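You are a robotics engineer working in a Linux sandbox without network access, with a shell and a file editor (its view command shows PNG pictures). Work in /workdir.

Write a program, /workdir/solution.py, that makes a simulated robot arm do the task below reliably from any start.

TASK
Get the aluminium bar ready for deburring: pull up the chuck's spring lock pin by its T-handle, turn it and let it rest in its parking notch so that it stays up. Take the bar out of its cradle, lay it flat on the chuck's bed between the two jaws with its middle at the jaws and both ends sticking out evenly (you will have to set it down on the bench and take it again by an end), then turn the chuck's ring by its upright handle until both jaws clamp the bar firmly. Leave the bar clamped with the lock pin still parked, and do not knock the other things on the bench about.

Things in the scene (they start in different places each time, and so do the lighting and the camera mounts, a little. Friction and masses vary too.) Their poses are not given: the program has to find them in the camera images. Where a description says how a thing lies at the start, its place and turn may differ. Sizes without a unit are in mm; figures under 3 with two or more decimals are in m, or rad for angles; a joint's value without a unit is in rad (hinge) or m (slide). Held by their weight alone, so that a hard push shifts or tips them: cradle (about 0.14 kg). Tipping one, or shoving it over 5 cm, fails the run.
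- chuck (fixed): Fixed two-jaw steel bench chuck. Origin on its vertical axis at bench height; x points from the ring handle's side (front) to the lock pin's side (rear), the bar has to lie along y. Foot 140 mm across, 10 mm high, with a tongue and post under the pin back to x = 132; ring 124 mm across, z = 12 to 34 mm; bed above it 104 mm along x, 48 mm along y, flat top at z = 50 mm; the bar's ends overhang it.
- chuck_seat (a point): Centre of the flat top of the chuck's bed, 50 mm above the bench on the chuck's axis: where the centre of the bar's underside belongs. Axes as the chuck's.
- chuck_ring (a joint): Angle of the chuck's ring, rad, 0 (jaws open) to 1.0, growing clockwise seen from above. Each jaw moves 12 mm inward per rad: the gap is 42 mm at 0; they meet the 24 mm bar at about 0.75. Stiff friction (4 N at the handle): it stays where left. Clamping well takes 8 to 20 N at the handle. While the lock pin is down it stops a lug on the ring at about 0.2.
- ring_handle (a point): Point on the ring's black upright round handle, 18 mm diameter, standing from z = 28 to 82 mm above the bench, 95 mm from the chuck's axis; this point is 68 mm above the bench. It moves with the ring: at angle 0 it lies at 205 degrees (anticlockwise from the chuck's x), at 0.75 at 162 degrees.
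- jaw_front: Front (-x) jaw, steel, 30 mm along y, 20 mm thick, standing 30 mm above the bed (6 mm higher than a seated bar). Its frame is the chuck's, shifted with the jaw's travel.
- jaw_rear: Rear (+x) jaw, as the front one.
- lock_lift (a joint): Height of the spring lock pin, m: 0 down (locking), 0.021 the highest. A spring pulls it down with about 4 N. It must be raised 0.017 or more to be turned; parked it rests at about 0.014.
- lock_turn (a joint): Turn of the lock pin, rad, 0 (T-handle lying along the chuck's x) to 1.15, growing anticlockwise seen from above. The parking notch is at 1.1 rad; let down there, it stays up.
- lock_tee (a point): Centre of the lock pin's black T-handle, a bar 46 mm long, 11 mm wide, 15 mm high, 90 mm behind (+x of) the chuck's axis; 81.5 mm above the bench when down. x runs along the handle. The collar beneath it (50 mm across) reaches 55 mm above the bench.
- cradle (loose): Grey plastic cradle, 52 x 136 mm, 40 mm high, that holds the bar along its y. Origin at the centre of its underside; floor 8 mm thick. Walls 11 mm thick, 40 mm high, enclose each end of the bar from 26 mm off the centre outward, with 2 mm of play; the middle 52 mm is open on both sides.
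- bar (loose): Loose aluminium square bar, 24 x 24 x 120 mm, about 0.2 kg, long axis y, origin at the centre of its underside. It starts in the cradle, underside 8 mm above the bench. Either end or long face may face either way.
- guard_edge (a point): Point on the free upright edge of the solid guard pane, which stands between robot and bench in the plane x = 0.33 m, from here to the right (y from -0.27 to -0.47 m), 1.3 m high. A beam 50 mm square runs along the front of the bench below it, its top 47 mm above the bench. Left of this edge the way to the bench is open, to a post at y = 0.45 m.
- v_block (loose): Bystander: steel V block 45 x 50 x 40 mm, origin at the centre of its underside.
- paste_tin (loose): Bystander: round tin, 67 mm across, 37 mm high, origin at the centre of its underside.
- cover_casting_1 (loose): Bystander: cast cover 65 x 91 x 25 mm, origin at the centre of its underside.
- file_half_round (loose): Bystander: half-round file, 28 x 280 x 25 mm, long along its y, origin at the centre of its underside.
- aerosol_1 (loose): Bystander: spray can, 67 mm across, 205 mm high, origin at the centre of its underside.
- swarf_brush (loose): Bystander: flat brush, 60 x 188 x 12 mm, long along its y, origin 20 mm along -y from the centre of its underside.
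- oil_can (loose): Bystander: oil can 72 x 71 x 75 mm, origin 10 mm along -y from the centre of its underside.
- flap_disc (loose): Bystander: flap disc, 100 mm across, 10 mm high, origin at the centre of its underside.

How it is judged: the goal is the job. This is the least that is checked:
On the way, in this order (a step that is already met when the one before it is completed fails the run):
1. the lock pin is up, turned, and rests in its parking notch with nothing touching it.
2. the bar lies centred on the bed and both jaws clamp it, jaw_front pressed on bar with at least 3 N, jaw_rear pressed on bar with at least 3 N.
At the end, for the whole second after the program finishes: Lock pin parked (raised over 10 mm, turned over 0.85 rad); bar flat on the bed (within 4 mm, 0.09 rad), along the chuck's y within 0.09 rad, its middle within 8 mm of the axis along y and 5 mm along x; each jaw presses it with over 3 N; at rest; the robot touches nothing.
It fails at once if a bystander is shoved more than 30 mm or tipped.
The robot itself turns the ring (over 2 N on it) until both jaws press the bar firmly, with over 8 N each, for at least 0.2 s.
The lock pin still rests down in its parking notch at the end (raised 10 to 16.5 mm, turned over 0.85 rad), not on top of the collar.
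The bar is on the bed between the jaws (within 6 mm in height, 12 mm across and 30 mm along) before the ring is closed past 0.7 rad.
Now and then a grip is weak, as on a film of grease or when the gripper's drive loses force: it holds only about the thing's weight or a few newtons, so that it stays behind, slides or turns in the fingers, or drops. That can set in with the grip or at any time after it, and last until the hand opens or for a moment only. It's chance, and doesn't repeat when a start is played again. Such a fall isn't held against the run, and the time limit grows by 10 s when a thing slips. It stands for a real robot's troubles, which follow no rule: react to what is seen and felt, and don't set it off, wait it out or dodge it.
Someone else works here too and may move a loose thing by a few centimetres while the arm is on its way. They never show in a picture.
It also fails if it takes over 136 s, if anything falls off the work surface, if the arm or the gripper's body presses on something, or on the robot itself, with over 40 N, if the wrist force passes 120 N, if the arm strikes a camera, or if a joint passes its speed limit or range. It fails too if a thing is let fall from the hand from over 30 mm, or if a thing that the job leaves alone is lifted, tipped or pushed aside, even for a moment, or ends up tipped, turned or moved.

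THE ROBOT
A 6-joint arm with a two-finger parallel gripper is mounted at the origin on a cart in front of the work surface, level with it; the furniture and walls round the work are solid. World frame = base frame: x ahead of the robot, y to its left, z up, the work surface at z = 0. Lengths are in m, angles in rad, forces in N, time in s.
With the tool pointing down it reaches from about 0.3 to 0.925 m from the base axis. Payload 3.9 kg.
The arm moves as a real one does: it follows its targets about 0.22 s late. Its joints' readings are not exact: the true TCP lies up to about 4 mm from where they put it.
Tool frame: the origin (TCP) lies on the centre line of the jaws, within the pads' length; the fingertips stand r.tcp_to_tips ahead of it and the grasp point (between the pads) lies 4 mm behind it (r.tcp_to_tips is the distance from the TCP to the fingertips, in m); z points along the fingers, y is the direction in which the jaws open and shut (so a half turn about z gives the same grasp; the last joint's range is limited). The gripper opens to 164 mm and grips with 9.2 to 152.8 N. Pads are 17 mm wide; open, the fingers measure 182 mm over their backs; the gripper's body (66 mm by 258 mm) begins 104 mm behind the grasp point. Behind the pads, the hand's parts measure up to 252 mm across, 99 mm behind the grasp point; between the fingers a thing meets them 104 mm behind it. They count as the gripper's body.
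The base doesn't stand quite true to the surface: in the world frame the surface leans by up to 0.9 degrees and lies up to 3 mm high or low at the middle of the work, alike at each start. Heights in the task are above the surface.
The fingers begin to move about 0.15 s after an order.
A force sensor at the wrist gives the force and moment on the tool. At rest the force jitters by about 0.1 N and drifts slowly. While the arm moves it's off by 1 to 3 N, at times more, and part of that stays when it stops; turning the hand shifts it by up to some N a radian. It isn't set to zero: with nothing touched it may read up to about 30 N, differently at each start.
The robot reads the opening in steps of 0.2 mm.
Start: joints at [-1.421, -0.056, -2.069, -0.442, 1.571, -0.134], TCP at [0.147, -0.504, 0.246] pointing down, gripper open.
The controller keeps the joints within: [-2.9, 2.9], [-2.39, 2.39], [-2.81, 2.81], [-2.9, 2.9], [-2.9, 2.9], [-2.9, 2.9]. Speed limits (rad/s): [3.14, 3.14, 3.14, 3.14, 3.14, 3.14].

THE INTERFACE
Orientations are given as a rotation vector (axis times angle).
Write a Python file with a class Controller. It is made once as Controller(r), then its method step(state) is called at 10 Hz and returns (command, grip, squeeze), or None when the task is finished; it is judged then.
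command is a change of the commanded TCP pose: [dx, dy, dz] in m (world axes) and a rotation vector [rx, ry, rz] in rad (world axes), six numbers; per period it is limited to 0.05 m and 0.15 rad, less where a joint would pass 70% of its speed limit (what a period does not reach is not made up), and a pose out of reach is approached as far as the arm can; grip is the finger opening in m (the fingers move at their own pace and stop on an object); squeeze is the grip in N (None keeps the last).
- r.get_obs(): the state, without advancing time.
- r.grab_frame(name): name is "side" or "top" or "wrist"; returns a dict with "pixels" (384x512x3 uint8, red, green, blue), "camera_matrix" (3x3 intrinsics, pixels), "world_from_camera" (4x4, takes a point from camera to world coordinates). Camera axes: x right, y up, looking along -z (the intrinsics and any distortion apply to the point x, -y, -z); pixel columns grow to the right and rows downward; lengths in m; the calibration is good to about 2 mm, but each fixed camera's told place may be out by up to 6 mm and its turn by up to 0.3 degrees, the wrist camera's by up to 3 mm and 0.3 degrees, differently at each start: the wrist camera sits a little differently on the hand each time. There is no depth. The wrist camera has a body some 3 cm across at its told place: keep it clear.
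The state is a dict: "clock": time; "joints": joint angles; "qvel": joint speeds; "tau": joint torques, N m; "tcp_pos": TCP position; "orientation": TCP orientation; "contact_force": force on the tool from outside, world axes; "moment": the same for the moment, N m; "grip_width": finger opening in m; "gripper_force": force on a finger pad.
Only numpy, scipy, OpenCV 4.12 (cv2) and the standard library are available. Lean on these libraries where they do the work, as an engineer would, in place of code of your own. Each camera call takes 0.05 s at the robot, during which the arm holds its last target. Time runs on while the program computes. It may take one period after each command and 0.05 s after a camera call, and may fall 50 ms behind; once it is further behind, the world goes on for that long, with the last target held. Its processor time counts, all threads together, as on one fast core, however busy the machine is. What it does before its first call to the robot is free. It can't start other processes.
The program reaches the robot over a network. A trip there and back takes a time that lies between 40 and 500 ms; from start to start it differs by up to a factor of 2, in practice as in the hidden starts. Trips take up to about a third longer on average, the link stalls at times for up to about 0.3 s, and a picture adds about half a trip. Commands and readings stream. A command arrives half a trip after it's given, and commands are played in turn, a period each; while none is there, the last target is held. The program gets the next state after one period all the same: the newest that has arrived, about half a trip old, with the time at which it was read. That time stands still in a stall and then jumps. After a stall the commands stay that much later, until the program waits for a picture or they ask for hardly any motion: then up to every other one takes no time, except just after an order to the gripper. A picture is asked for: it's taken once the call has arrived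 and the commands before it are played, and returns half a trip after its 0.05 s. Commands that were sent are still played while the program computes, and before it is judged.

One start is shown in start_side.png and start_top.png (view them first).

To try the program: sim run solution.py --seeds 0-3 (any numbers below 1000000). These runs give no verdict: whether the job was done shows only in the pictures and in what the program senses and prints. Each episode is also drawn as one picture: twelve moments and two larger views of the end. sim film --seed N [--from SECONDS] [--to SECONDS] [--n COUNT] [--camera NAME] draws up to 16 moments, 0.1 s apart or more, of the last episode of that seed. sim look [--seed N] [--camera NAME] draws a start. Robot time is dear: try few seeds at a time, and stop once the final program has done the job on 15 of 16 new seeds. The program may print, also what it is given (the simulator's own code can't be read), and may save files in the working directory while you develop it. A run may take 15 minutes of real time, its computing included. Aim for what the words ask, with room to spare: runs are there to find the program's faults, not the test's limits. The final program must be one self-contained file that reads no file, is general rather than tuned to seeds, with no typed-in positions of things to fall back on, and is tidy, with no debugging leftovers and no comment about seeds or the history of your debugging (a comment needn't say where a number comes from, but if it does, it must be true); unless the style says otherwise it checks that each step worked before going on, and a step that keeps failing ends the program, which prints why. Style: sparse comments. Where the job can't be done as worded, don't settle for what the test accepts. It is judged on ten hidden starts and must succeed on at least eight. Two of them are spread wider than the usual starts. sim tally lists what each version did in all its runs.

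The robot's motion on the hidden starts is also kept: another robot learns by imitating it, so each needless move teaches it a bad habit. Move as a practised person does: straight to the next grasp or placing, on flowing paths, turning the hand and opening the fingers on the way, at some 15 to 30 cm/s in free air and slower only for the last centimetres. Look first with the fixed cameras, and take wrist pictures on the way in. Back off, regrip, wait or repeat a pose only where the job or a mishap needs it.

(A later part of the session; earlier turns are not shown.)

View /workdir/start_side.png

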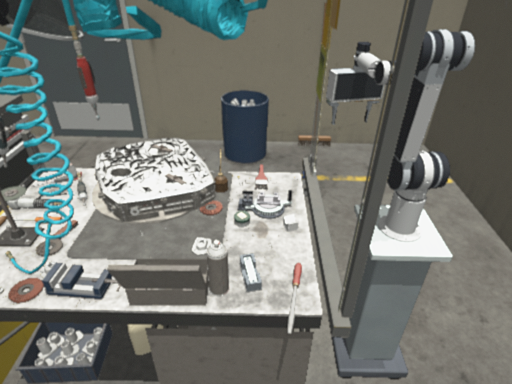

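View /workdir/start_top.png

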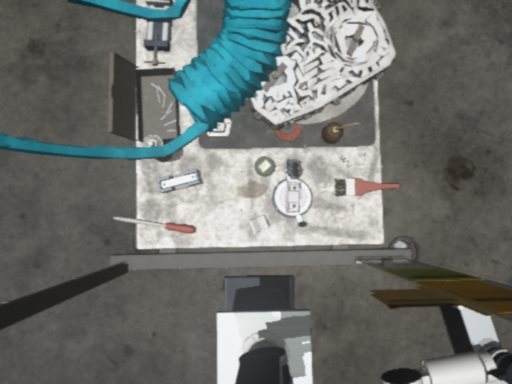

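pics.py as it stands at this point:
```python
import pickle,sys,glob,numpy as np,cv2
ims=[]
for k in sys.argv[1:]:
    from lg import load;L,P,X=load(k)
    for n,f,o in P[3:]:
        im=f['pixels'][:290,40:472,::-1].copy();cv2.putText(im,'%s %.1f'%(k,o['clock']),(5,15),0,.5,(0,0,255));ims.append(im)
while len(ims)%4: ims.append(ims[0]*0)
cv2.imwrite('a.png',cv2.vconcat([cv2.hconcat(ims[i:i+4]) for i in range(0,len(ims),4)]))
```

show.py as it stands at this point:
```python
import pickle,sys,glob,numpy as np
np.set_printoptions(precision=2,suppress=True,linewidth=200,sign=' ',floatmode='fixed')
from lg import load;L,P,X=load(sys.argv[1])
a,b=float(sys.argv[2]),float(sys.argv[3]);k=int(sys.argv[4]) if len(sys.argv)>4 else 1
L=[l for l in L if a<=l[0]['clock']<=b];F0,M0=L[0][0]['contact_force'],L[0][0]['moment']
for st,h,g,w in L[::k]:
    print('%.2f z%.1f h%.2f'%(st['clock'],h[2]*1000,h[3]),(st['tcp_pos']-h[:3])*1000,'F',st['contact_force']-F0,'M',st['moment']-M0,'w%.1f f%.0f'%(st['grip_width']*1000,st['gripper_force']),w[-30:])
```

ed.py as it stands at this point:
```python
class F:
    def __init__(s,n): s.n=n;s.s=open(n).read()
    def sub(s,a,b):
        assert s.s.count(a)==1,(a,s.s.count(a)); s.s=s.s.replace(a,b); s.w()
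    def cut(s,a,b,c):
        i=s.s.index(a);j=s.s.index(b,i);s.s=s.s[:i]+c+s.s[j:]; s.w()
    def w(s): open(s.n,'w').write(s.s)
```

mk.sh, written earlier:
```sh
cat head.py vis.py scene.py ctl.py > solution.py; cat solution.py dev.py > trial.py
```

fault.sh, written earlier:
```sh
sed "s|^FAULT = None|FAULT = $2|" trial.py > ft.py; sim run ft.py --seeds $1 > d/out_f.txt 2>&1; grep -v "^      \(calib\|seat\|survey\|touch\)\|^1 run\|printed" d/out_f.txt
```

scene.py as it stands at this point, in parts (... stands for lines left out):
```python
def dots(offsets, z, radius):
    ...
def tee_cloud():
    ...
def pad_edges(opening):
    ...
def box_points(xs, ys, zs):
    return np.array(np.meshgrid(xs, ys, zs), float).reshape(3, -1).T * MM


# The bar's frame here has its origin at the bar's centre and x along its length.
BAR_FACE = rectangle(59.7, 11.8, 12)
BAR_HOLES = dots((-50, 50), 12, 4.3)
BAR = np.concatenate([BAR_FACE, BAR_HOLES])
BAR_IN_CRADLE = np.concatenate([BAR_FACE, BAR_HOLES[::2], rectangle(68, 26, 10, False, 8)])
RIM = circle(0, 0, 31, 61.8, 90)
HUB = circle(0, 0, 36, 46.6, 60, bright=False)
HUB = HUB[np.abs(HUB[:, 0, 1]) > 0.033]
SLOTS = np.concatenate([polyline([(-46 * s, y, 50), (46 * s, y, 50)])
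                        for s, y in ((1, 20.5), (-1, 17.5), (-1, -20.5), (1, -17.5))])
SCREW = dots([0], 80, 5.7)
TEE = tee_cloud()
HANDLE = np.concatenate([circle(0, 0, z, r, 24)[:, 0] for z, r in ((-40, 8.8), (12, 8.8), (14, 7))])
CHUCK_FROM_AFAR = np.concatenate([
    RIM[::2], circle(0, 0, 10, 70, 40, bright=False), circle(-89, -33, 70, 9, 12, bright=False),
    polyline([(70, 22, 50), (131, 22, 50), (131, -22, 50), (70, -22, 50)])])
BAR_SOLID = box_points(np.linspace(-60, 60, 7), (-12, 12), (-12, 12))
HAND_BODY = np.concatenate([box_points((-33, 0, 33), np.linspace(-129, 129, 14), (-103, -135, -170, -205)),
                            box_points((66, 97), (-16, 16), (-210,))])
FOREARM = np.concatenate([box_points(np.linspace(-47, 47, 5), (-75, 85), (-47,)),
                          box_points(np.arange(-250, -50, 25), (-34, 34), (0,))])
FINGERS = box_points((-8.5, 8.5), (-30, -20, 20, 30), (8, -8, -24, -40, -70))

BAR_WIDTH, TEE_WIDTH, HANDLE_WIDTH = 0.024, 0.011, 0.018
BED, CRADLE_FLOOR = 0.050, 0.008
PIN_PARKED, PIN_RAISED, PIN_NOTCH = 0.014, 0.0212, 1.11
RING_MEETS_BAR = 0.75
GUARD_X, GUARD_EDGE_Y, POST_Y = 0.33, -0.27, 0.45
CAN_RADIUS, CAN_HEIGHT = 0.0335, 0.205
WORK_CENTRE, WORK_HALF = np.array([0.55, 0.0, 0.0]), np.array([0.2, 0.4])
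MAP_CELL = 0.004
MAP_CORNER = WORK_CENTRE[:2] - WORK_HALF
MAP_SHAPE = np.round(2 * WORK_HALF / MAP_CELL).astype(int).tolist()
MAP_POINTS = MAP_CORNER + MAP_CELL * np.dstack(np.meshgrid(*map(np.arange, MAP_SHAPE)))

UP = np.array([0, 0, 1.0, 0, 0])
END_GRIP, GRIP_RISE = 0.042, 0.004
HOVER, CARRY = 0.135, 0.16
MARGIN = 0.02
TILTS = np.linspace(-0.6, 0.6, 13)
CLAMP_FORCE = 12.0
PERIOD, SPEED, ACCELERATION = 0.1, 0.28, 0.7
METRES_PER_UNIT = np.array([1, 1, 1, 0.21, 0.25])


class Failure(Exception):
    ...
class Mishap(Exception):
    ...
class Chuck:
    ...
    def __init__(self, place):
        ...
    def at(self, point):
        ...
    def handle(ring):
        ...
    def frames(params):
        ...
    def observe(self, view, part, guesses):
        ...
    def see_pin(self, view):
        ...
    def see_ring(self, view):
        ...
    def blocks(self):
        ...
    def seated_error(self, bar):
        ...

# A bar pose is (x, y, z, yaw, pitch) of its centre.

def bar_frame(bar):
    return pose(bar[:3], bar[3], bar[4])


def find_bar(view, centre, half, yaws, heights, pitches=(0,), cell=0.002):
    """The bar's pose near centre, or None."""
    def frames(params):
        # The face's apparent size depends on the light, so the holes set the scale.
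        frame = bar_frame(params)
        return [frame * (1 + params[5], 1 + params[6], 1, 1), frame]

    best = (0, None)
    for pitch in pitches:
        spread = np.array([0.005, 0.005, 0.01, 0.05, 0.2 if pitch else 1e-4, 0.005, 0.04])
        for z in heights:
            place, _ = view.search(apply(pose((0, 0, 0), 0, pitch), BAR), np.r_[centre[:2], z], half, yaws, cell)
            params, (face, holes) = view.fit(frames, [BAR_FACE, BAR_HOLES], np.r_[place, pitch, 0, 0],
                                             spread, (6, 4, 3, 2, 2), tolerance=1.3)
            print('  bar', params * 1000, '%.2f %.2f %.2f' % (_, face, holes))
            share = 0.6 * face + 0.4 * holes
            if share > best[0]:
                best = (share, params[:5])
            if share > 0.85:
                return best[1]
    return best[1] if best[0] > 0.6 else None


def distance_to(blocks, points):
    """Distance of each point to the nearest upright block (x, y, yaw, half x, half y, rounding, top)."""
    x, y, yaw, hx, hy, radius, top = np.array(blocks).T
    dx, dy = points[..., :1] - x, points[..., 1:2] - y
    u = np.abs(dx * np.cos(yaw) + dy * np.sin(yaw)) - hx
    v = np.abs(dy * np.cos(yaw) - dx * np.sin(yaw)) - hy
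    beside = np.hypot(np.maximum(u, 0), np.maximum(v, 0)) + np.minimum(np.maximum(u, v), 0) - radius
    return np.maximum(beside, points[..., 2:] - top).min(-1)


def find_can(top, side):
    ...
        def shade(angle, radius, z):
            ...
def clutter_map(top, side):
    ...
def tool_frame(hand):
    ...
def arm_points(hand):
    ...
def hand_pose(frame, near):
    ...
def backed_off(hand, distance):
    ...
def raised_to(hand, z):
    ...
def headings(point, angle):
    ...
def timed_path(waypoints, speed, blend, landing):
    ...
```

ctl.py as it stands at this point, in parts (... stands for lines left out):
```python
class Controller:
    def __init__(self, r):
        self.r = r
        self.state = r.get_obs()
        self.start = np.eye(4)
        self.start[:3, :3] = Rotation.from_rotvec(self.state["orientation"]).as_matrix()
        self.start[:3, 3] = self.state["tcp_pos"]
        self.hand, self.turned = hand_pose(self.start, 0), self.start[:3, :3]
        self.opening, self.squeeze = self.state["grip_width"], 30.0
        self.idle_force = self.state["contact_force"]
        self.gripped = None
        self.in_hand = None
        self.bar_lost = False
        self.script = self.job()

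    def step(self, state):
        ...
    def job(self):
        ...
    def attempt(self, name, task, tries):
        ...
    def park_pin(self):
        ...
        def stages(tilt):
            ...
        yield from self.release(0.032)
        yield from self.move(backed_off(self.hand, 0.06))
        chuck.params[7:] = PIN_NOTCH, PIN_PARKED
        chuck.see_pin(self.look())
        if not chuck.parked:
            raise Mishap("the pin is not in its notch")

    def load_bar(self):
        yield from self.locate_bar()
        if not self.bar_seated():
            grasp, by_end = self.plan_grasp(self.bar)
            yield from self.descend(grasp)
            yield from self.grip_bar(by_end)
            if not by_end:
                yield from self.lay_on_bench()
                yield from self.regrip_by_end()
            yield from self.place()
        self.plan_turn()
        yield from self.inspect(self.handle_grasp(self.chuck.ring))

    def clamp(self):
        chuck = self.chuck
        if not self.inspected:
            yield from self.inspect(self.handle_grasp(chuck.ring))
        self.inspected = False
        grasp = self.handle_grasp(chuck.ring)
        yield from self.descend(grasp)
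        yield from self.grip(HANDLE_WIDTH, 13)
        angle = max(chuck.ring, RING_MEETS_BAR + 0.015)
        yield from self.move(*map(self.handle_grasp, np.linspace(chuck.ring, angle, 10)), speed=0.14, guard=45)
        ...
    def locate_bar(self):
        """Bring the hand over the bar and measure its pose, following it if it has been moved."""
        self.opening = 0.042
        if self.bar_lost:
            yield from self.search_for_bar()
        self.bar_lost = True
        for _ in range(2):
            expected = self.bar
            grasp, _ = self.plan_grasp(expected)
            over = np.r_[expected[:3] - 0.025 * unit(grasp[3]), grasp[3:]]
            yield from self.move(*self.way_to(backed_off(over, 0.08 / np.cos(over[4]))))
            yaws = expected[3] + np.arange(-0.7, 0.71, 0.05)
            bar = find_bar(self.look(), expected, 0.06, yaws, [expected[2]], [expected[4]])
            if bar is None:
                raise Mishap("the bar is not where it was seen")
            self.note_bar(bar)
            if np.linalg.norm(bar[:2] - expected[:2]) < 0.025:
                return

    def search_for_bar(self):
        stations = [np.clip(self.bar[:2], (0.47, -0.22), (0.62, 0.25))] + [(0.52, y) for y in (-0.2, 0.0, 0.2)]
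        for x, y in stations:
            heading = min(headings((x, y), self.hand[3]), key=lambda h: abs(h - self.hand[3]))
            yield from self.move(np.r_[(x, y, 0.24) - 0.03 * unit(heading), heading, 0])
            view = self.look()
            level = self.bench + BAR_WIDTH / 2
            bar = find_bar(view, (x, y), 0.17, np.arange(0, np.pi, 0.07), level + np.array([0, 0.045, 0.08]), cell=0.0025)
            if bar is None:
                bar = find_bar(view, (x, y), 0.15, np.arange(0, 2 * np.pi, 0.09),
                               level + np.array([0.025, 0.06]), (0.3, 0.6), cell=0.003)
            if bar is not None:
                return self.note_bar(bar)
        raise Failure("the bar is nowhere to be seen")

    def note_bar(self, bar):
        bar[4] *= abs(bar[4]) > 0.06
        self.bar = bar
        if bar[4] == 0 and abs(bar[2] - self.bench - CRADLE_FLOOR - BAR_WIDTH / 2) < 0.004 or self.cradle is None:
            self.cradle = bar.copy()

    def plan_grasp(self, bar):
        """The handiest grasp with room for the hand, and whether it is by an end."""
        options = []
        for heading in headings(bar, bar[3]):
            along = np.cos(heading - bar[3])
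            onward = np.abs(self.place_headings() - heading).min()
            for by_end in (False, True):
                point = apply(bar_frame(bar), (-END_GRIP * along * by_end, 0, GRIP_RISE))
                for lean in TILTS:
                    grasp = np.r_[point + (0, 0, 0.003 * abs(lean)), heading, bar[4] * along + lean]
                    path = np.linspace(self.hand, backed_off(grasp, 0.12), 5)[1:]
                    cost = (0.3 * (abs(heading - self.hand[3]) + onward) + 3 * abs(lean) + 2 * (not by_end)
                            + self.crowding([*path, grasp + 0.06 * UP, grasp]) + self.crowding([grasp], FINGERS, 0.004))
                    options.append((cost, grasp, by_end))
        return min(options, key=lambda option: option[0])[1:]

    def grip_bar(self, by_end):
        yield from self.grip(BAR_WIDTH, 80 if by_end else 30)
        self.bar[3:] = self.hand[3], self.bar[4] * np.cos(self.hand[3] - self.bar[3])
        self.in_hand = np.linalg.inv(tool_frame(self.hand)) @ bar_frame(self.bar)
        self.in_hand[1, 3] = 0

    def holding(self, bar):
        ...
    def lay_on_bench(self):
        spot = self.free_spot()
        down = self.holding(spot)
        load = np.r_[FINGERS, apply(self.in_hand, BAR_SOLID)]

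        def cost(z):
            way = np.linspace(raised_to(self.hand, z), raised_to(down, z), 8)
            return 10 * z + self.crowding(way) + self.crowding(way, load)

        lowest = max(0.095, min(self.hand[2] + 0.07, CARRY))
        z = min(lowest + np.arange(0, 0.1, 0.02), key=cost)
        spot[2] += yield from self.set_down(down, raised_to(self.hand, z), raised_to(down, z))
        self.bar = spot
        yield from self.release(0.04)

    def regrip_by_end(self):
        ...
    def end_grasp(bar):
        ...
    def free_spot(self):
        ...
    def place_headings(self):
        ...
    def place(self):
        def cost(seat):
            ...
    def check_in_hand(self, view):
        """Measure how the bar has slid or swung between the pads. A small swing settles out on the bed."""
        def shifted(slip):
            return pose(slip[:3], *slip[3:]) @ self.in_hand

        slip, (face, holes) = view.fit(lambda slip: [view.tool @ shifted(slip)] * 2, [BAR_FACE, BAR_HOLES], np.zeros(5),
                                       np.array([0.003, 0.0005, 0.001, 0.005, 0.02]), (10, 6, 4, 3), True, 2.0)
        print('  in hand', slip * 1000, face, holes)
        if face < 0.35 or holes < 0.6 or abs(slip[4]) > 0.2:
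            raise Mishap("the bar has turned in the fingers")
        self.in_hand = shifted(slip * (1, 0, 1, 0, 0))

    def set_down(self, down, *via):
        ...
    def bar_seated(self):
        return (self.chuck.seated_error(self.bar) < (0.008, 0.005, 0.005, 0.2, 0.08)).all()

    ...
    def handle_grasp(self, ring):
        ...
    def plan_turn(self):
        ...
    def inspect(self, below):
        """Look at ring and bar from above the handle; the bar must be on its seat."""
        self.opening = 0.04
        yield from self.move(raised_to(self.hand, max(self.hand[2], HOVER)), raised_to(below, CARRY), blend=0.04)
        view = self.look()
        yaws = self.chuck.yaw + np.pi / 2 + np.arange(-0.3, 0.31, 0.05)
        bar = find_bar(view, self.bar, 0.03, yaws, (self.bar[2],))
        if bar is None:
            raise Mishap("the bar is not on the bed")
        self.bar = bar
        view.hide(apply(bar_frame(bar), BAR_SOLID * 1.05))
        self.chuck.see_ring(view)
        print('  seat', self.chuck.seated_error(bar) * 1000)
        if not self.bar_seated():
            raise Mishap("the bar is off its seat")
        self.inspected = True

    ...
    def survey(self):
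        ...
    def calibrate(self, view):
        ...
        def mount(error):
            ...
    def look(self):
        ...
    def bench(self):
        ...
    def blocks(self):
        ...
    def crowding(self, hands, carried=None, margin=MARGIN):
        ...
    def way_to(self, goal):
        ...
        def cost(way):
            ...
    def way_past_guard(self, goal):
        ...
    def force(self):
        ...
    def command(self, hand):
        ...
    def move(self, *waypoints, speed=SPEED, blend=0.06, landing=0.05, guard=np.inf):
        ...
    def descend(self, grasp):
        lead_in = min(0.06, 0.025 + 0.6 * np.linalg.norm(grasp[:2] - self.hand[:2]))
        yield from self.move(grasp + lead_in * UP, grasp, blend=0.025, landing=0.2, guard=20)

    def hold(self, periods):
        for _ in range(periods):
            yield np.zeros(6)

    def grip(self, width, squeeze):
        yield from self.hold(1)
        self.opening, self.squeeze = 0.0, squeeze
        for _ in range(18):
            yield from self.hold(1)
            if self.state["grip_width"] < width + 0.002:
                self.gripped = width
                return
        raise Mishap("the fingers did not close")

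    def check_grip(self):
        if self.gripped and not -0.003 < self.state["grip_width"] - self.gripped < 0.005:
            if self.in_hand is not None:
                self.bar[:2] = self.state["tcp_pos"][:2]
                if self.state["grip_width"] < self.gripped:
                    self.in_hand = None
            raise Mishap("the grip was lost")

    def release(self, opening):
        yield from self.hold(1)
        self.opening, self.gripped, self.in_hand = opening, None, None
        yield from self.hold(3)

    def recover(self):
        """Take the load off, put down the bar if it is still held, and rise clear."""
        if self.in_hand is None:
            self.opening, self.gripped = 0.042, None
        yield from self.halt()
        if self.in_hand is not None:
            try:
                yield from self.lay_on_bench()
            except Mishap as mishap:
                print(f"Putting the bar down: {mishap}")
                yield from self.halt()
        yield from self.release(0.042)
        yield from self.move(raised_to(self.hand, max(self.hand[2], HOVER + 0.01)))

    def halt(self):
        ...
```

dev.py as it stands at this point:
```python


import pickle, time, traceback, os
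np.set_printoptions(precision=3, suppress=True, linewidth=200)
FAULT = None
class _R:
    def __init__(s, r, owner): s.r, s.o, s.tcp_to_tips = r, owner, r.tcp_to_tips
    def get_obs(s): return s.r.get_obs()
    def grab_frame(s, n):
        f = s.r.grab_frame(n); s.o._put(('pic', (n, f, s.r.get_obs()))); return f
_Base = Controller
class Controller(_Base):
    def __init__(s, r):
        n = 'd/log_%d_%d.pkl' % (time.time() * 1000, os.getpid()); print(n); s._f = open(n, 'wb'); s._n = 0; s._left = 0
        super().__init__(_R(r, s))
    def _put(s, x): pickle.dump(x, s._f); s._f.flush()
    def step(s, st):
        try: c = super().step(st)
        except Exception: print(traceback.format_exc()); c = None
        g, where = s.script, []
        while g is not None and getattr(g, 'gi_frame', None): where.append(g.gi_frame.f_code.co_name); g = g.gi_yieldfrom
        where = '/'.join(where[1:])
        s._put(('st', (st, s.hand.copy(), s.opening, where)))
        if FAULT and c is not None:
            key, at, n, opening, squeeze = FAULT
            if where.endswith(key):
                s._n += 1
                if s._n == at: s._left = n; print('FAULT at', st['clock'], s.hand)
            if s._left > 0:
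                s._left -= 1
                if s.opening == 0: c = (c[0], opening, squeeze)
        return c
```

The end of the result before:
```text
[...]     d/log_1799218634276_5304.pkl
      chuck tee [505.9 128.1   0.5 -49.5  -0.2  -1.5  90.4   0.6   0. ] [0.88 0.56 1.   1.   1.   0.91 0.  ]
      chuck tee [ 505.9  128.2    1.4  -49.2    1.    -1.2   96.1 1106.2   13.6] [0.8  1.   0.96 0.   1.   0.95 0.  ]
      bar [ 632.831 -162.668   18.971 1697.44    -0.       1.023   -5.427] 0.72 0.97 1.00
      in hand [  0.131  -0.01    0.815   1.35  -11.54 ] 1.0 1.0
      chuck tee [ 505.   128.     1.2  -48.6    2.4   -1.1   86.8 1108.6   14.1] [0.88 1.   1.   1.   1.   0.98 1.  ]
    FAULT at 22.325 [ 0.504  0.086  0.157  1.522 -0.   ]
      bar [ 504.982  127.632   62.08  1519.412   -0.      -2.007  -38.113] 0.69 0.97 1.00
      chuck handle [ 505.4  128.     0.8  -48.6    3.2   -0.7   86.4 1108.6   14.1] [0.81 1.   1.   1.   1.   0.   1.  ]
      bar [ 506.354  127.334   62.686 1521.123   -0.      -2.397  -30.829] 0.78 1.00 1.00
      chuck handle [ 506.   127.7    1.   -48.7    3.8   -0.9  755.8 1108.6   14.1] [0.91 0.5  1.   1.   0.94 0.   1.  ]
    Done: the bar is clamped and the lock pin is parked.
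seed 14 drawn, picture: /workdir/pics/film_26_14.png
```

```bash
cd /workdir; python3 pics.py -2 -1;python3 show.py -1 22 25.5 2
```

View /workdir/a.png

```text
22.04 z160.0 h1.52 [ -23.21 -136.16    0.48] F [ 0.00  0.00  0.00] M [ 0.00  0.00  0.00] w23.4 f80 attempt/load_bar/place/move
22.24 z160.0 h1.52 [-16.07 -95.73   0.68] F [-0.06  0.62  0.20] M [-0.00 -0.03 -0.00] w23.4 f80 attempt/load_bar/place/move
22.87 z148.0 h1.52 [-0.01 -2.39 12.38] F [ 0.91  0.47  0.08] M [ 0.02 -0.01  0.02] w23.4 f80 t/load_bar/place/set_down/move
23.06 z113.5 h1.52 [ 0.70 -0.44 46.82] F [ 0.89  0.05 -0.14] M [-0.03 -0.04 -0.00] w24.0 f9 t/load_bar/place/set_down/move
23.26 z89.0 h1.52 [ 1.73 -0.01 69.15] F [ 0.85 -0.15  1.02] M [-0.03 -0.06 -0.00] w24.0 f9 t/load_bar/place/set_down/move
23.47 z83.0 h1.52 [ 1.44 -0.01 55.36] F [ 0.49  0.02  0.82] M [-0.00 -0.05 -0.01] w24.0 f9 t/load_bar/place/set_down/move
23.66 z79.6 h1.52 [ 0.88 -0.03 29.63] F [ 1.46  0.63 -0.61] M [-0.02 -0.02 -0.02] w24.0 f9 ttempt/load_bar/place/set_down
23.86 z76.2 h1.52 [ 0.27 -0.04 14.16] F [ 1.13 -0.19 -0.06] M [-0.05 -0.02  0.01] w23.4 f80 ttempt/load_bar/place/set_down
24.06 z72.8 h1.52 [ 0.25 -0.04 10.74] F [ 1.21  0.05 -0.45] M [-0.01 -0.02 -0.01] w23.4 f80 ttempt/load_bar/place/set_down
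24.27 z70.2 h1.52 [ 0.15 -0.05  9.22] F [ 1.23  0.21 -0.31] M [-0.03 -0.03  0.00] w23.4 f80 ttempt/load_bar/place/set_down
24.46 z69.3 h1.52 [ 0.06  0.00  6.60] F [ 0.94  0.02  0.08] M [-0.03 -0.04 -0.00] w23.4 f80 ttempt/load_bar/place/set_down
24.67 z68.7 h1.52 [ 0.01  0.01  3.72] F [ 1.19 -0.57  0.01] M [-0.03 -0.03 -0.01] w23.4 f80 ttempt/load_bar/place/set_down
24.87 z68.1 h1.52 [ 0.01 -0.07  2.34] F [ 1.22  0.03 -0.01] M [-0.03 -0.02  0.01] w23.4 f80 ttempt/load_bar/place/set_down
25.07 z67.5 h1.52 [ 0.04 -0.15  2.05] F [ 1.20  0.12 -0.06] M [-0.04 -0.03  0.00] w23.4 f80 ttempt/load_bar/place/set_down
25.27 z66.9 h1.52 [ 0.20 -0.14  2.13] F [ 1.00  0.27  1.35] M [ 0.04  0.03  0.01] w23.4 f80 ttempt/load_bar/place/set_down
25.47 z66.3 h1.52 [ 0.30 -0.15  2.22] F [ 0.54 -0.66  3.18] M [ 0.08  0.05  0.02] w23.4 f80 ttempt/load_bar/place/set_down
```

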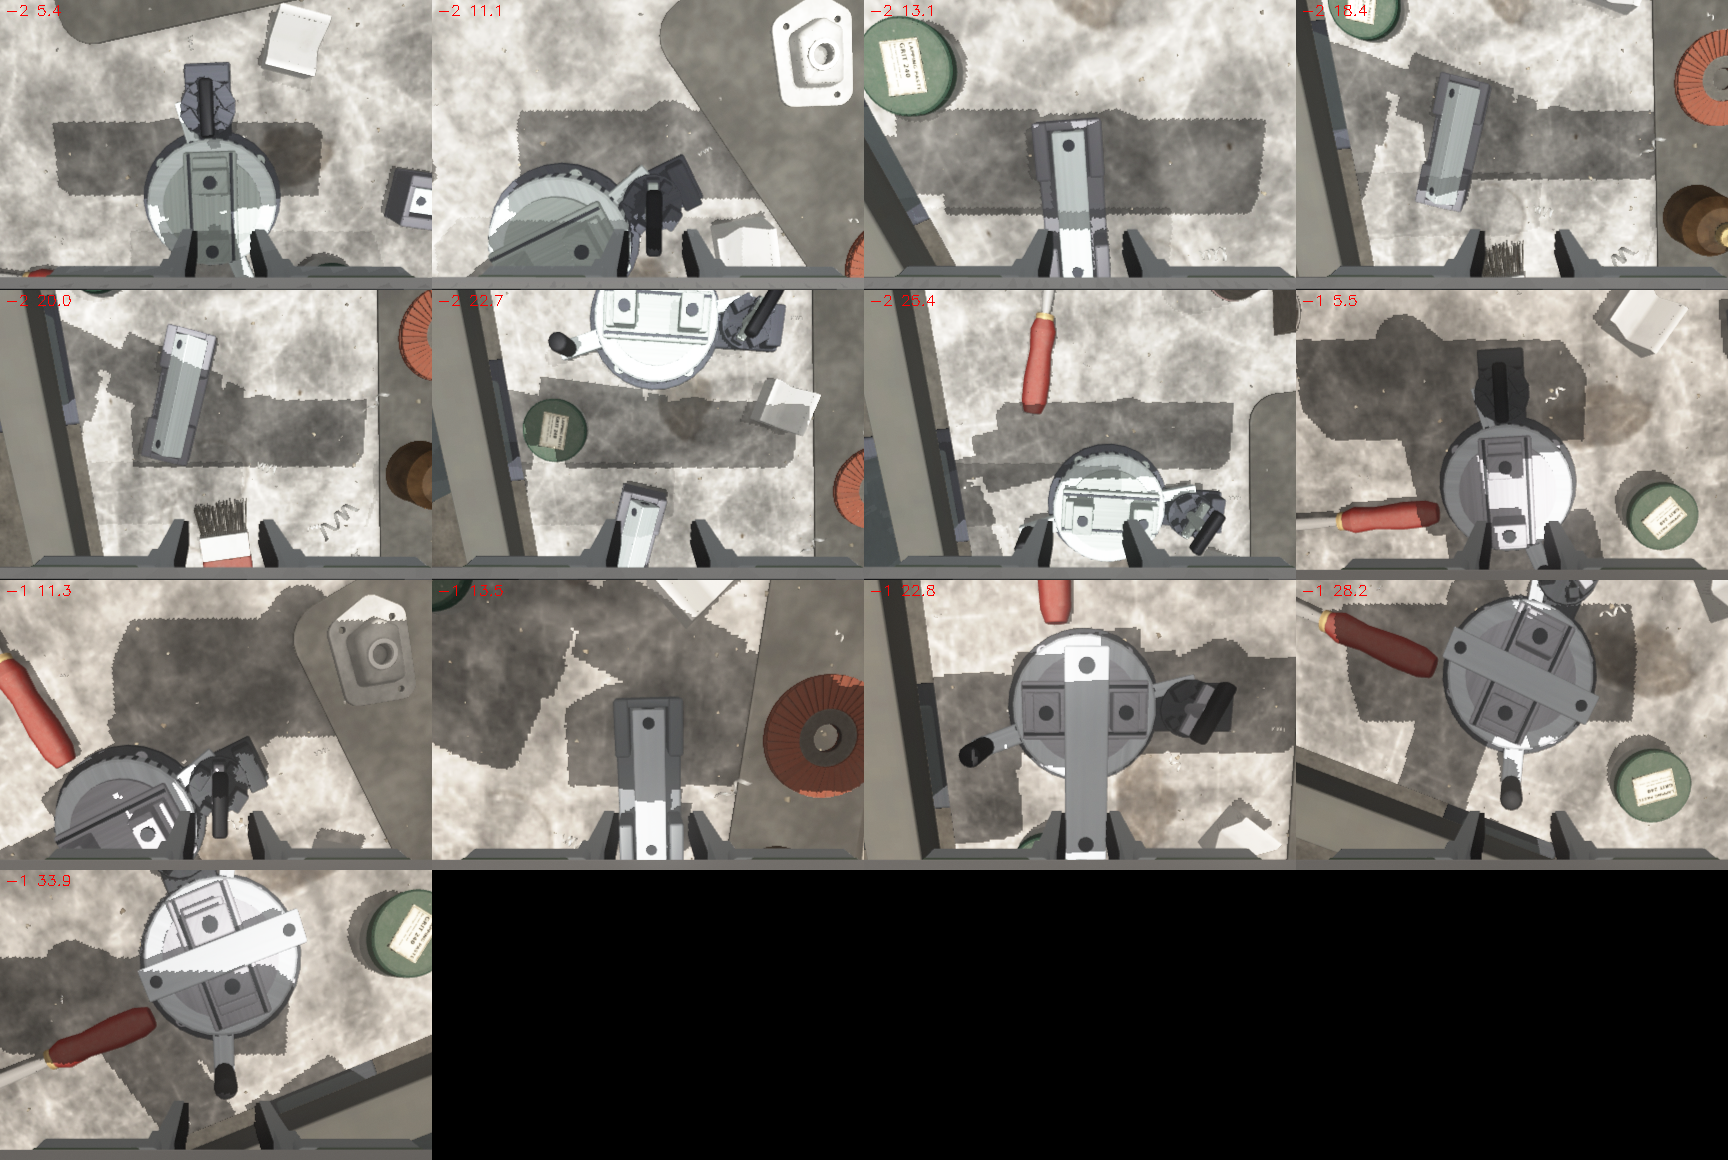

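```bash
cd /workdir; python3 - <<'E'
from ed import F
s=F('scene.py')
s.cut("def find_bar","def distance_to",'''def find_bar(view, centre, half, yaws, heights, pitch=0.0, cell=0.002):
    """The best match for the bar near centre: its quality, its pose, and whether it lies edge up."""
    def frames(params):
        # The outline's apparent size depends on the light, so the holes set the scale.
        frame = bar_frame(params)
        return [frame * (1 + params[5], 1 + params[6], 1, 1), frame]

    spread = np.array([0.005, 0.005, 0.01, 0.05, 0.2 if pitch else 1e-4, 0.003, 0.04])
    best = (0, None, False)
    for parts, weights in (([BAR_FACE, BAR_HOLES], (0.6, 0.4)), ([BAR_FACE], (0.9,)), ([BAR_EDGE_UP], (0.9,))):
        model = apply(pose((0, 0, 0), 0, pitch), np.concatenate(parts))
        for z in heights:
            place, _ = view.search(model, np.r_[centre[:2], z], half, yaws, cell)
            params, found = view.fit(frames, parts, np.r_[place, pitch, 0, 0], spread, (6, 4, 3, 2, 2), tolerance=1.3)
            quality = np.dot(found, weights) * (abs(params[6]) < 0.12)
            print('  bar', len(parts), params * 1000, '%.2f %.2f' % (_, quality))
            if quality > best[0]:
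                best = (quality, params[:5], parts[0] is BAR_EDGE_UP)
            if quality > SURE:
                return best
    return best


''')
s.sub("BAR = np.concatenate([BAR_FACE, BAR_HOLES])\n","BAR_EDGE_UP = rectangle(59.7, 16.2, 0)\n")
s.sub("MARGIN = 0.02\n","MARGIN = 0.02\nSURE, LIKELY = 0.8, 0.62\n")
s.sub("(-30, -20, 20, 30)","(-32, -22, 22, 32)")
s=F('ctl.py')
s.cut("    def load_bar","    def clamp",'''    def load_bar(self):
        yield from self.locate_bar()
        if self.edge_up:
            yield from self.pick()
            yield from self.lay_on_bench()
            yield from self.move(raised_to(self.hand, 0.1))
            self.bar_lost = False
            yield from self.locate_bar()
        if not self.bar_seated():
            by_end = yield from self.pick()
            if not by_end:
                yield from self.lay_on_bench()
                yield from self.regrip_by_end()
            yield from self.place()
        self.plan_turn()
        yield from self.inspect(self.handle_grasp(self.chuck.ring))

''')
s.sub("        self.opening = 0.042\n        if self.bar_lost","        self.opening = BAR_OPENING\n        if self.bar_lost")
s.sub('''            bar = find_bar(self.look(), expected, 0.06, yaws, [expected[2]], [expected[4]])
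            if bar is None:
                raise Mishap("the bar is not where it was seen")
            self.note_bar(bar)
''','''            quality, bar, edge_up = find_bar(self.look(), expected, 0.06, yaws, [expected[2]], expected[4])
            if quality < LIKELY:
                raise Mishap("the bar is not where it was seen")
            self.note_bar(bar, edge_up)
''')
s.cut("    def search_for_bar","    def plan_grasp",'''    def search_for_bar(self):
        """Look from higher up, first where the bar was last known, allowing for it to rest on other things."""
        stations = [np.clip(self.bar[:2], (0.47, -0.15), (0.62, 0.25))] + [(0.52, y) for y in (-0.15, 0.05, 0.25)]
        for x, y in stations:
            heading = min(headings((x, y), self.hand[3]), key=lambda h: abs(h - self.hand[3]))
            yield from self.move(np.r_[(x, y, 0.22) - 0.03 * unit(heading), heading, 0])
            view, matches = self.look(), []
            for pitch, heights in ((0, (0.012, 0.05, 0.09)), (0.3, (0.04, 0.075)), (0.6, (0.05,))):
                yaws = np.arange(0, 2 * np.pi if pitch else np.pi, 0.08)
                matches.append(find_bar(view, (x, y), 0.15, yaws, self.bench + np.array(heights), pitch, 0.0025))
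                if matches[-1][0] > SURE:
                    break
            quality, bar, edge_up = max(matches, key=lambda match: match[0])
            if quality > LIKELY:
                return self.note_bar(bar, edge_up)
        raise Failure("the bar is nowhere to be seen")

    def note_bar(self, bar, edge_up):
        if abs(bar[4]) < 0.06:
            bar[4] = 0
        self.bar, self.edge_up = bar, edge_up
        in_cradle = bar[4] == 0 and abs(bar[2] - self.bench - CRADLE_FLOOR - BAR_WIDTH / 2) < 0.004
        if in_cradle or self.cradle is None:
            self.cradle = bar.copy()

''')
s.sub("    def grip_bar(self, by_end):\n        yield from self.grip(BAR_WIDTH, 80 if by_end else 30)",'''    def pick(self):
        grasp, by_end = self.plan_grasp(self.bar)
        yield from self.descend(grasp)
        yield from self.grip_bar(by_end)
        return by_end

    def grip_bar(self, by_end):
        yield from self.grip(BAR_WIDTH, 80 if by_end else 30, 0.014 if self.edge_up else 0.005)''')
s.sub("        spot = self.free_spot()\n","        spot = self.free_spot() + 0.005 * self.edge_up * UP\n")
s.sub("if face < 0.35 or holes < 0.6 or abs(slip[4]) > 0.2:","if face + 0.5 * holes < 0.7 or abs(slip[4]) > 0.2:")
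s.sub('''        bar = find_bar(view, self.bar, 0.03, yaws, (self.bar[2],))
        if bar is None:''','''        quality, bar, edge_up = find_bar(view, self.bar, 0.03, yaws, [self.bar[2]])
        if quality < LIKELY:''')
s.sub("        self.bar = bar\n        view.hide","        self.bar, self.edge_up = bar, edge_up\n        view.hide")
s.sub("        return (self.chuck.seated_error(self.bar) <","        return not self.edge_up and (self.chuck.seated_error(self.bar) <")
s.cut("    def grip(self","    def release",'''    def grip(self, width, squeeze, slack=0.005):
        yield from self.hold(1)
        self.opening, self.squeeze = 0.0, squeeze
        for _ in range(18):
            yield from self.hold(1)
            if self.state["grip_width"] < width + slack - 0.003:
                self.gripped = (width - 0.003, width + slack)
                return
        raise Mishap("the fingers did not close")

    def check_grip(self):
        width = self.state["grip_width"]
        if self.gripped and width > self.gripped[1]:
            self.gripped = (self.gripped[0], np.inf)
            raise Mishap("the fingers were forced apart")
        if self.gripped and width < self.gripped[0]:
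            if self.in_hand is not None:
                self.bar[:2], self.in_hand = self.state["tcp_pos"][:2], None
            raise Mishap("the grip was lost")

''')
s.s=s.s.replace("release(0.042)","release(BAR_OPENING)").replace("self.gripped = 0.042, None","self.gripped = BAR_OPENING, None").replace("        self.bar_lost = False\n        self.script","        self.bar_lost = self.edge_up = False\n        self.script");s.w()
F('scene.py').sub("MARGIN = 0.02\n","BAR_OPENING = 0.045\nMARGIN = 0.02\n")
d=F('dev.py')
d.s=d.s[:d.s.index("        if FAULT and c")]+'''        if FAULT and c is not None:
            key, at, n, opening, squeeze = FAULT[0]
            s._n = s._n + 1 if where.endswith(key) and s.opening == 0 else 0
            if s._n == at: s._left = n; s._o = opening, squeeze; print('FAULT at', st['clock'], s.hand); FAULT.pop(0); s._n = -99
        if s._left > 0 and c is not None:
            s._left -= 1
            if s.opening == 0: c = (c[0], *s._o)
        return c
''';d.w()
E
sh mk.sh; sh fault.sh 13 "[('lay_on_bench/set_down/move', 5, 3, 0.027, 30),('place/move', 9, 3, 0.027, 30),('place/set_down/move', 1, 3, 0.027, 30)]" | grep -v "chuck [th]"; python3 pics.py -1
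```

View /workdir/a.png

```text
seed 13: ran (59.15 s, 8.92 s of it while the program computed)
  peaks (forces smoothed over 0.04 s; joint_speed as a share of its limit): {'wrist_N': 9.74, 'joint_speed': 0.33}
    d/log_1799218772792_5372.pkl
      bar 2 [ 484.914 -133.978   22.441 1222.381   -0.       0.547  -10.759] 0.64 0.97
    FAULT at 15.375 [ 0.492 -0.137  0.09   1.235 -0.   ]
    16.2 s, trying to lay the bar in the chuck: the grip was lost
      bar 2 [ 489.984 -135.618   13.852 1225.012    0.       0.282  -72.048] 0.50 0.54
      bar 2 [ 388.041  -63.006   44.989 1574.307    0.      -0.199   -9.77 ] 0.48 0.45
      bar 2 [ 493.958 -136.516   88.879 1377.357   -0.      -0.246    5.801] 0.55 0.37
      bar 1 [ 489.316 -135.201    6.668 1225.097    0.       0.105  -58.866] 0.70 0.75
      bar 1 [ 491.577 -136.425   46.911 1224.432   -0.      -0.322    4.776] 0.71 0.56
      bar 1 [ 495.321 -138.751  109.545 1224.238    0.      -0.026   80.113] 0.66 0.68
      bar 1 [ 479.984 -144.304   20.745 1224.818    0.      -0.014   41.593] 0.76 0.76
      bar 1 [ 487.038 -134.723   48.026 1224.765    0.      -0.047  -23.853] 0.82 0.84
      bar 2 [ 485.43  -133.683   44.162 1356.952   -0.      -0.077    0.163] 0.45 0.30
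      bar 1 [ 495.26  -130.841   51.048 1168.646    0.       0.245  -30.034] 0.57 0.49
      bar 1 [ 486.831 -134.621   52.95  1223.921    0.       0.337  -29.389] 0.74 0.84
    22.7 s, trying to lay the bar in the chuck: the grip was lost
      bar 2 [ 485.47  -140.712   15.329 1032.037   -0.      -0.016    7.234] 0.47 0.38
      bar 2 [ 484.655 -133.513   43.055 1388.618   -0.      -0.394   12.348] 0.55 0.39
      bar 2 [ 485.175 -136.844   84.662 1383.415   -0.      -0.257   12.242] 0.57 0.35
      bar 1 [ 428.41   -41.196   12.444 2637.896   -0.       0.042  -13.761] 0.61 0.46
      bar 1 [ 427.741   -5.728   51.882 2793.698   -0.       0.007   -0.364] 0.64 0.21
      bar 1 [ 486.897 -133.147   93.804 1127.184    0.       0.056    1.027] 0.61 0.28
      bar 1 [ 484.22  -141.039   20.157 1223.874    0.      -0.09    60.456] 0.71 0.77
      bar 1 [ 485.952 -134.304   48.034 1223.791    0.      -0.107   -6.345] 0.76 0.86
      bar 2 [ 486.074 -133.824   44.578 1368.475   -0.      -0.108   14.955] 0.47 0.29
      bar 1 [ 487.782 -128.279   56.785 1057.102    0.       0.191   13.457] 0.56 0.28
      bar 1 [ 486.272 -134.306   47.234 1226.349   -0.       0.016   -6.746] 0.81 0.84
    29.6 s, trying to lay the bar in the chuck: the grip was lost
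      bar 2 [ 482.662 -141.581   13.605 1035.314   -0.       0.001   -3.375] 0.43 0.32
      bar 2 [ 485.332 -126.998   62.82  1118.983    0.       0.152    8.833] 0.47 0.33
      bar 2 [ 488.768 -119.96    90.293 1117.958   -0.      -0.106   20.261] 0.54 0.34
      bar 1 [ 372.61  -147.074   15.987 1574.336   -0.       0.033    0.172] 0.57 0.41
      bar 1 [ 486.722 -127.588   57.915 1146.292    0.       0.163    5.762] 0.61 0.28
      bar 1 [ 485.955 -128.901  111.061 1220.691   -0.      -0.012   84.664] 0.58 0.65
      bar 1 [ 480.552 -144.522   21.164 1222.494   -0.      -0.042   56.678] 0.71 0.73
      bar 1 [ 484.336 -133.857   52.785 1223.037    0.       0.124  -17.973] 0.70 0.82
      bar 2 [ 487.37  -127.356   61.646 1076.778    0.      -0.062   16.542] 0.48 0.30
      bar 1 [ 488.938 -128.703   59.879 1104.073    0.       0.166    8.543] 0.58 0.26
      bar 1 [ 484.581 -133.777   52.707 1227.334    0.       0.138  -25.056] 0.80 0.79
    35.6 s, trying to lay the bar in the chuck: the grip was lost
      bar 2 [ 483.193 -140.064   13.77  1024.988   -0.       0.023   -1.526] 0.47 0.32
      bar 2 [ 481.912 -132.351   42.333 1370.861   -0.      -0.328   -4.126] 0.54 0.38
      bar 2 [ 479.593 -135.621   87.302 1338.291   -0.      -0.159   11.057] 0.58 0.30
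      bar 1 [ 426.898  -40.877    9.237 2633.233    0.      -0.155   -7.541] 0.61 0.44
      bar 1 [ 484.655 -133.889   44.268 1115.935   -0.      -0.326    6.062] 0.64 0.28
      bar 1 [ 482.972 -137.461   94.093 1118.705   -0.      -0.058   12.759] 0.64 0.29
      bar 1 [ 482.072 -139.881   20.437 1221.803   -0.      -0.064   54.673] 0.71 0.78
      bar 1 [ 483.728 -133.261   48.116 1221.965    0.      -0.081  -13.626] 0.74 0.86
      bar 2 [ 483.619 -132.795   44.3   1359.956   -0.      -0.027    5.603] 0.47 0.25
      bar 1 [ 486.529 -127.963   54.207 1057.763    0.       0.199   -2.06 ] 0.58 0.24
      bar 1 [ 484.105 -133.1     45.35  1224.873   -0.      -0.084    1.532] 0.83 0.83
    42.5 s, trying to lay the bar in the chuck: the grip was lost
      bar 2 [ 370.859 -132.892   11.532 1578.626    0.       0.01     3.59 ] 0.44 0.51
      bar 2 [ 483.714 -126.019   58.334 1322.127    0.       0.124   -8.586] 0.47 0.29
      bar 2 [ 486.713 -119.525   88.48  1107.035   -0.      -0.15     4.667] 0.53 0.32
      bar 1 [ 373.786 -146.521   19.538 1574.946   -0.       0.16     4.133] 0.59 0.47
      bar 1 [ 484.564 -126.875   57.511 1138.589    0.       0.14     6.056] 0.60 0.29
      bar 1 [ 483.756 -127.918  110.879 1218.701   -0.      -0.015   83.742] 0.60 0.64
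      bar 1 [ 478.182 -143.938   20.725 1219.998   -0.      -0.079   57.566] 0.71 0.72
      bar 1 [ 482.131 -132.836   53.286 1220.35     0.       0.144  -19.222] 0.70 0.77
      bar 1 [ 486.025 -122.022   82.37  1222.069    0.       0.083  -90.227] 0.58 0.69
      bar 2 [ 480.744 -132.905   43.077 1095.923  292.492   -0.005    6.587] 0.50 0.34
      bar 2 [ 481.69  -125.27    77.49  4240.973  323.346   -0.082    7.015] 0.53 0.36
      bar 1 [ 485.873 -135.032   41.386 1205.9    284.909    0.06   -18.527] 0.60 0.51
      bar 1 [ 482.571 -125.704   83.225 4345.791  331.069    0.041   25.984] 0.63 0.46
      bar 1 [ 478.324 -143.351   39.801 4362.684  259.957   -0.144    6.994] 0.75 0.75
      bar 1 [ 484.934 -124.604   67.153 4371.62   293.99    -0.094  -43.489] 0.71 0.72
      bar 2 [ 480.44  -134.545   53.985 1076.636  543.774   -0.206   12.633] 0.48 0.31
      bar 1 [ 487.194 -123.968   54.689 1113.865  550.243    0.043    8.185] 0.63 0.33
      bar 1 [ 487.266 -118.033   52.456 4391.375  575.071   -0.041   -0.328] 0.75 0.65
      bar 2 [ 484.553 -126.13    61.376 1086.324    0.      -0.1      5.271] 0.48 0.30
      bar 1 [ 486.542 -127.381   59.682 1098.928    0.       0.192    1.365] 0.58 0.24
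      bar 1 [ 482.378 -132.755   52.958 1222.773    0.       0.141  -26.904] 0.79 0.83
    49.7 s, trying to lay the bar in the chuck: the grip was lost
      bar 2 [ 430.451  -46.249   14.032 2727.278    0.      -0.02     5.041] 0.47 0.23
      bar 2 [ 480.191 -131.421   42.627 1374.878   -0.      -0.188    5.21 ] 0.53 0.38
      bar 2 [ 480.254 -134.522   86.21  1391.217    0.      -0.226    1.125] 0.56 0.38
      bar 1 [ 430.481  -43.261   14.338 2635.807   -0.       0.009   -7.012] 0.58 0.39
      bar 1 [ 427.315   -5.513   51.267 2802.508    0.      -0.007   -3.184] 0.63 0.24
      bar 1 [ 479.889 -136.168   94.212 1116.      -0.      -0.005    7.22 ] 0.63 0.34
      bar 1 [ 479.802 -138.567   20.937 1217.151   -0.      -0.096   65.755] 0.71 0.76
      bar 1 [ 481.512 -132.31    47.873 1216.348   -0.      -0.149   -0.665] 0.78 0.86
      bar 2 [ 478.146 -130.998   45.073 1213.773   -0.      -0.059   -4.833] 0.51 0.40
      bar 1 [ 483.479 -126.306   55.609 1045.57     0.       0.193    8.398] 0.61 0.26
      bar 1 [ 481.992 -132.206   47.93  1215.553    0.       0.049   -7.785] 0.81 0.85
    56.7 s, trying to lay the bar in the chuck: the grip was lost
    Stopped: could not lay the bar in the chuck in 7 tries; last, the grip was lost
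seed 13 drawn, picture: /workdir/pics/film_27_13.png
```

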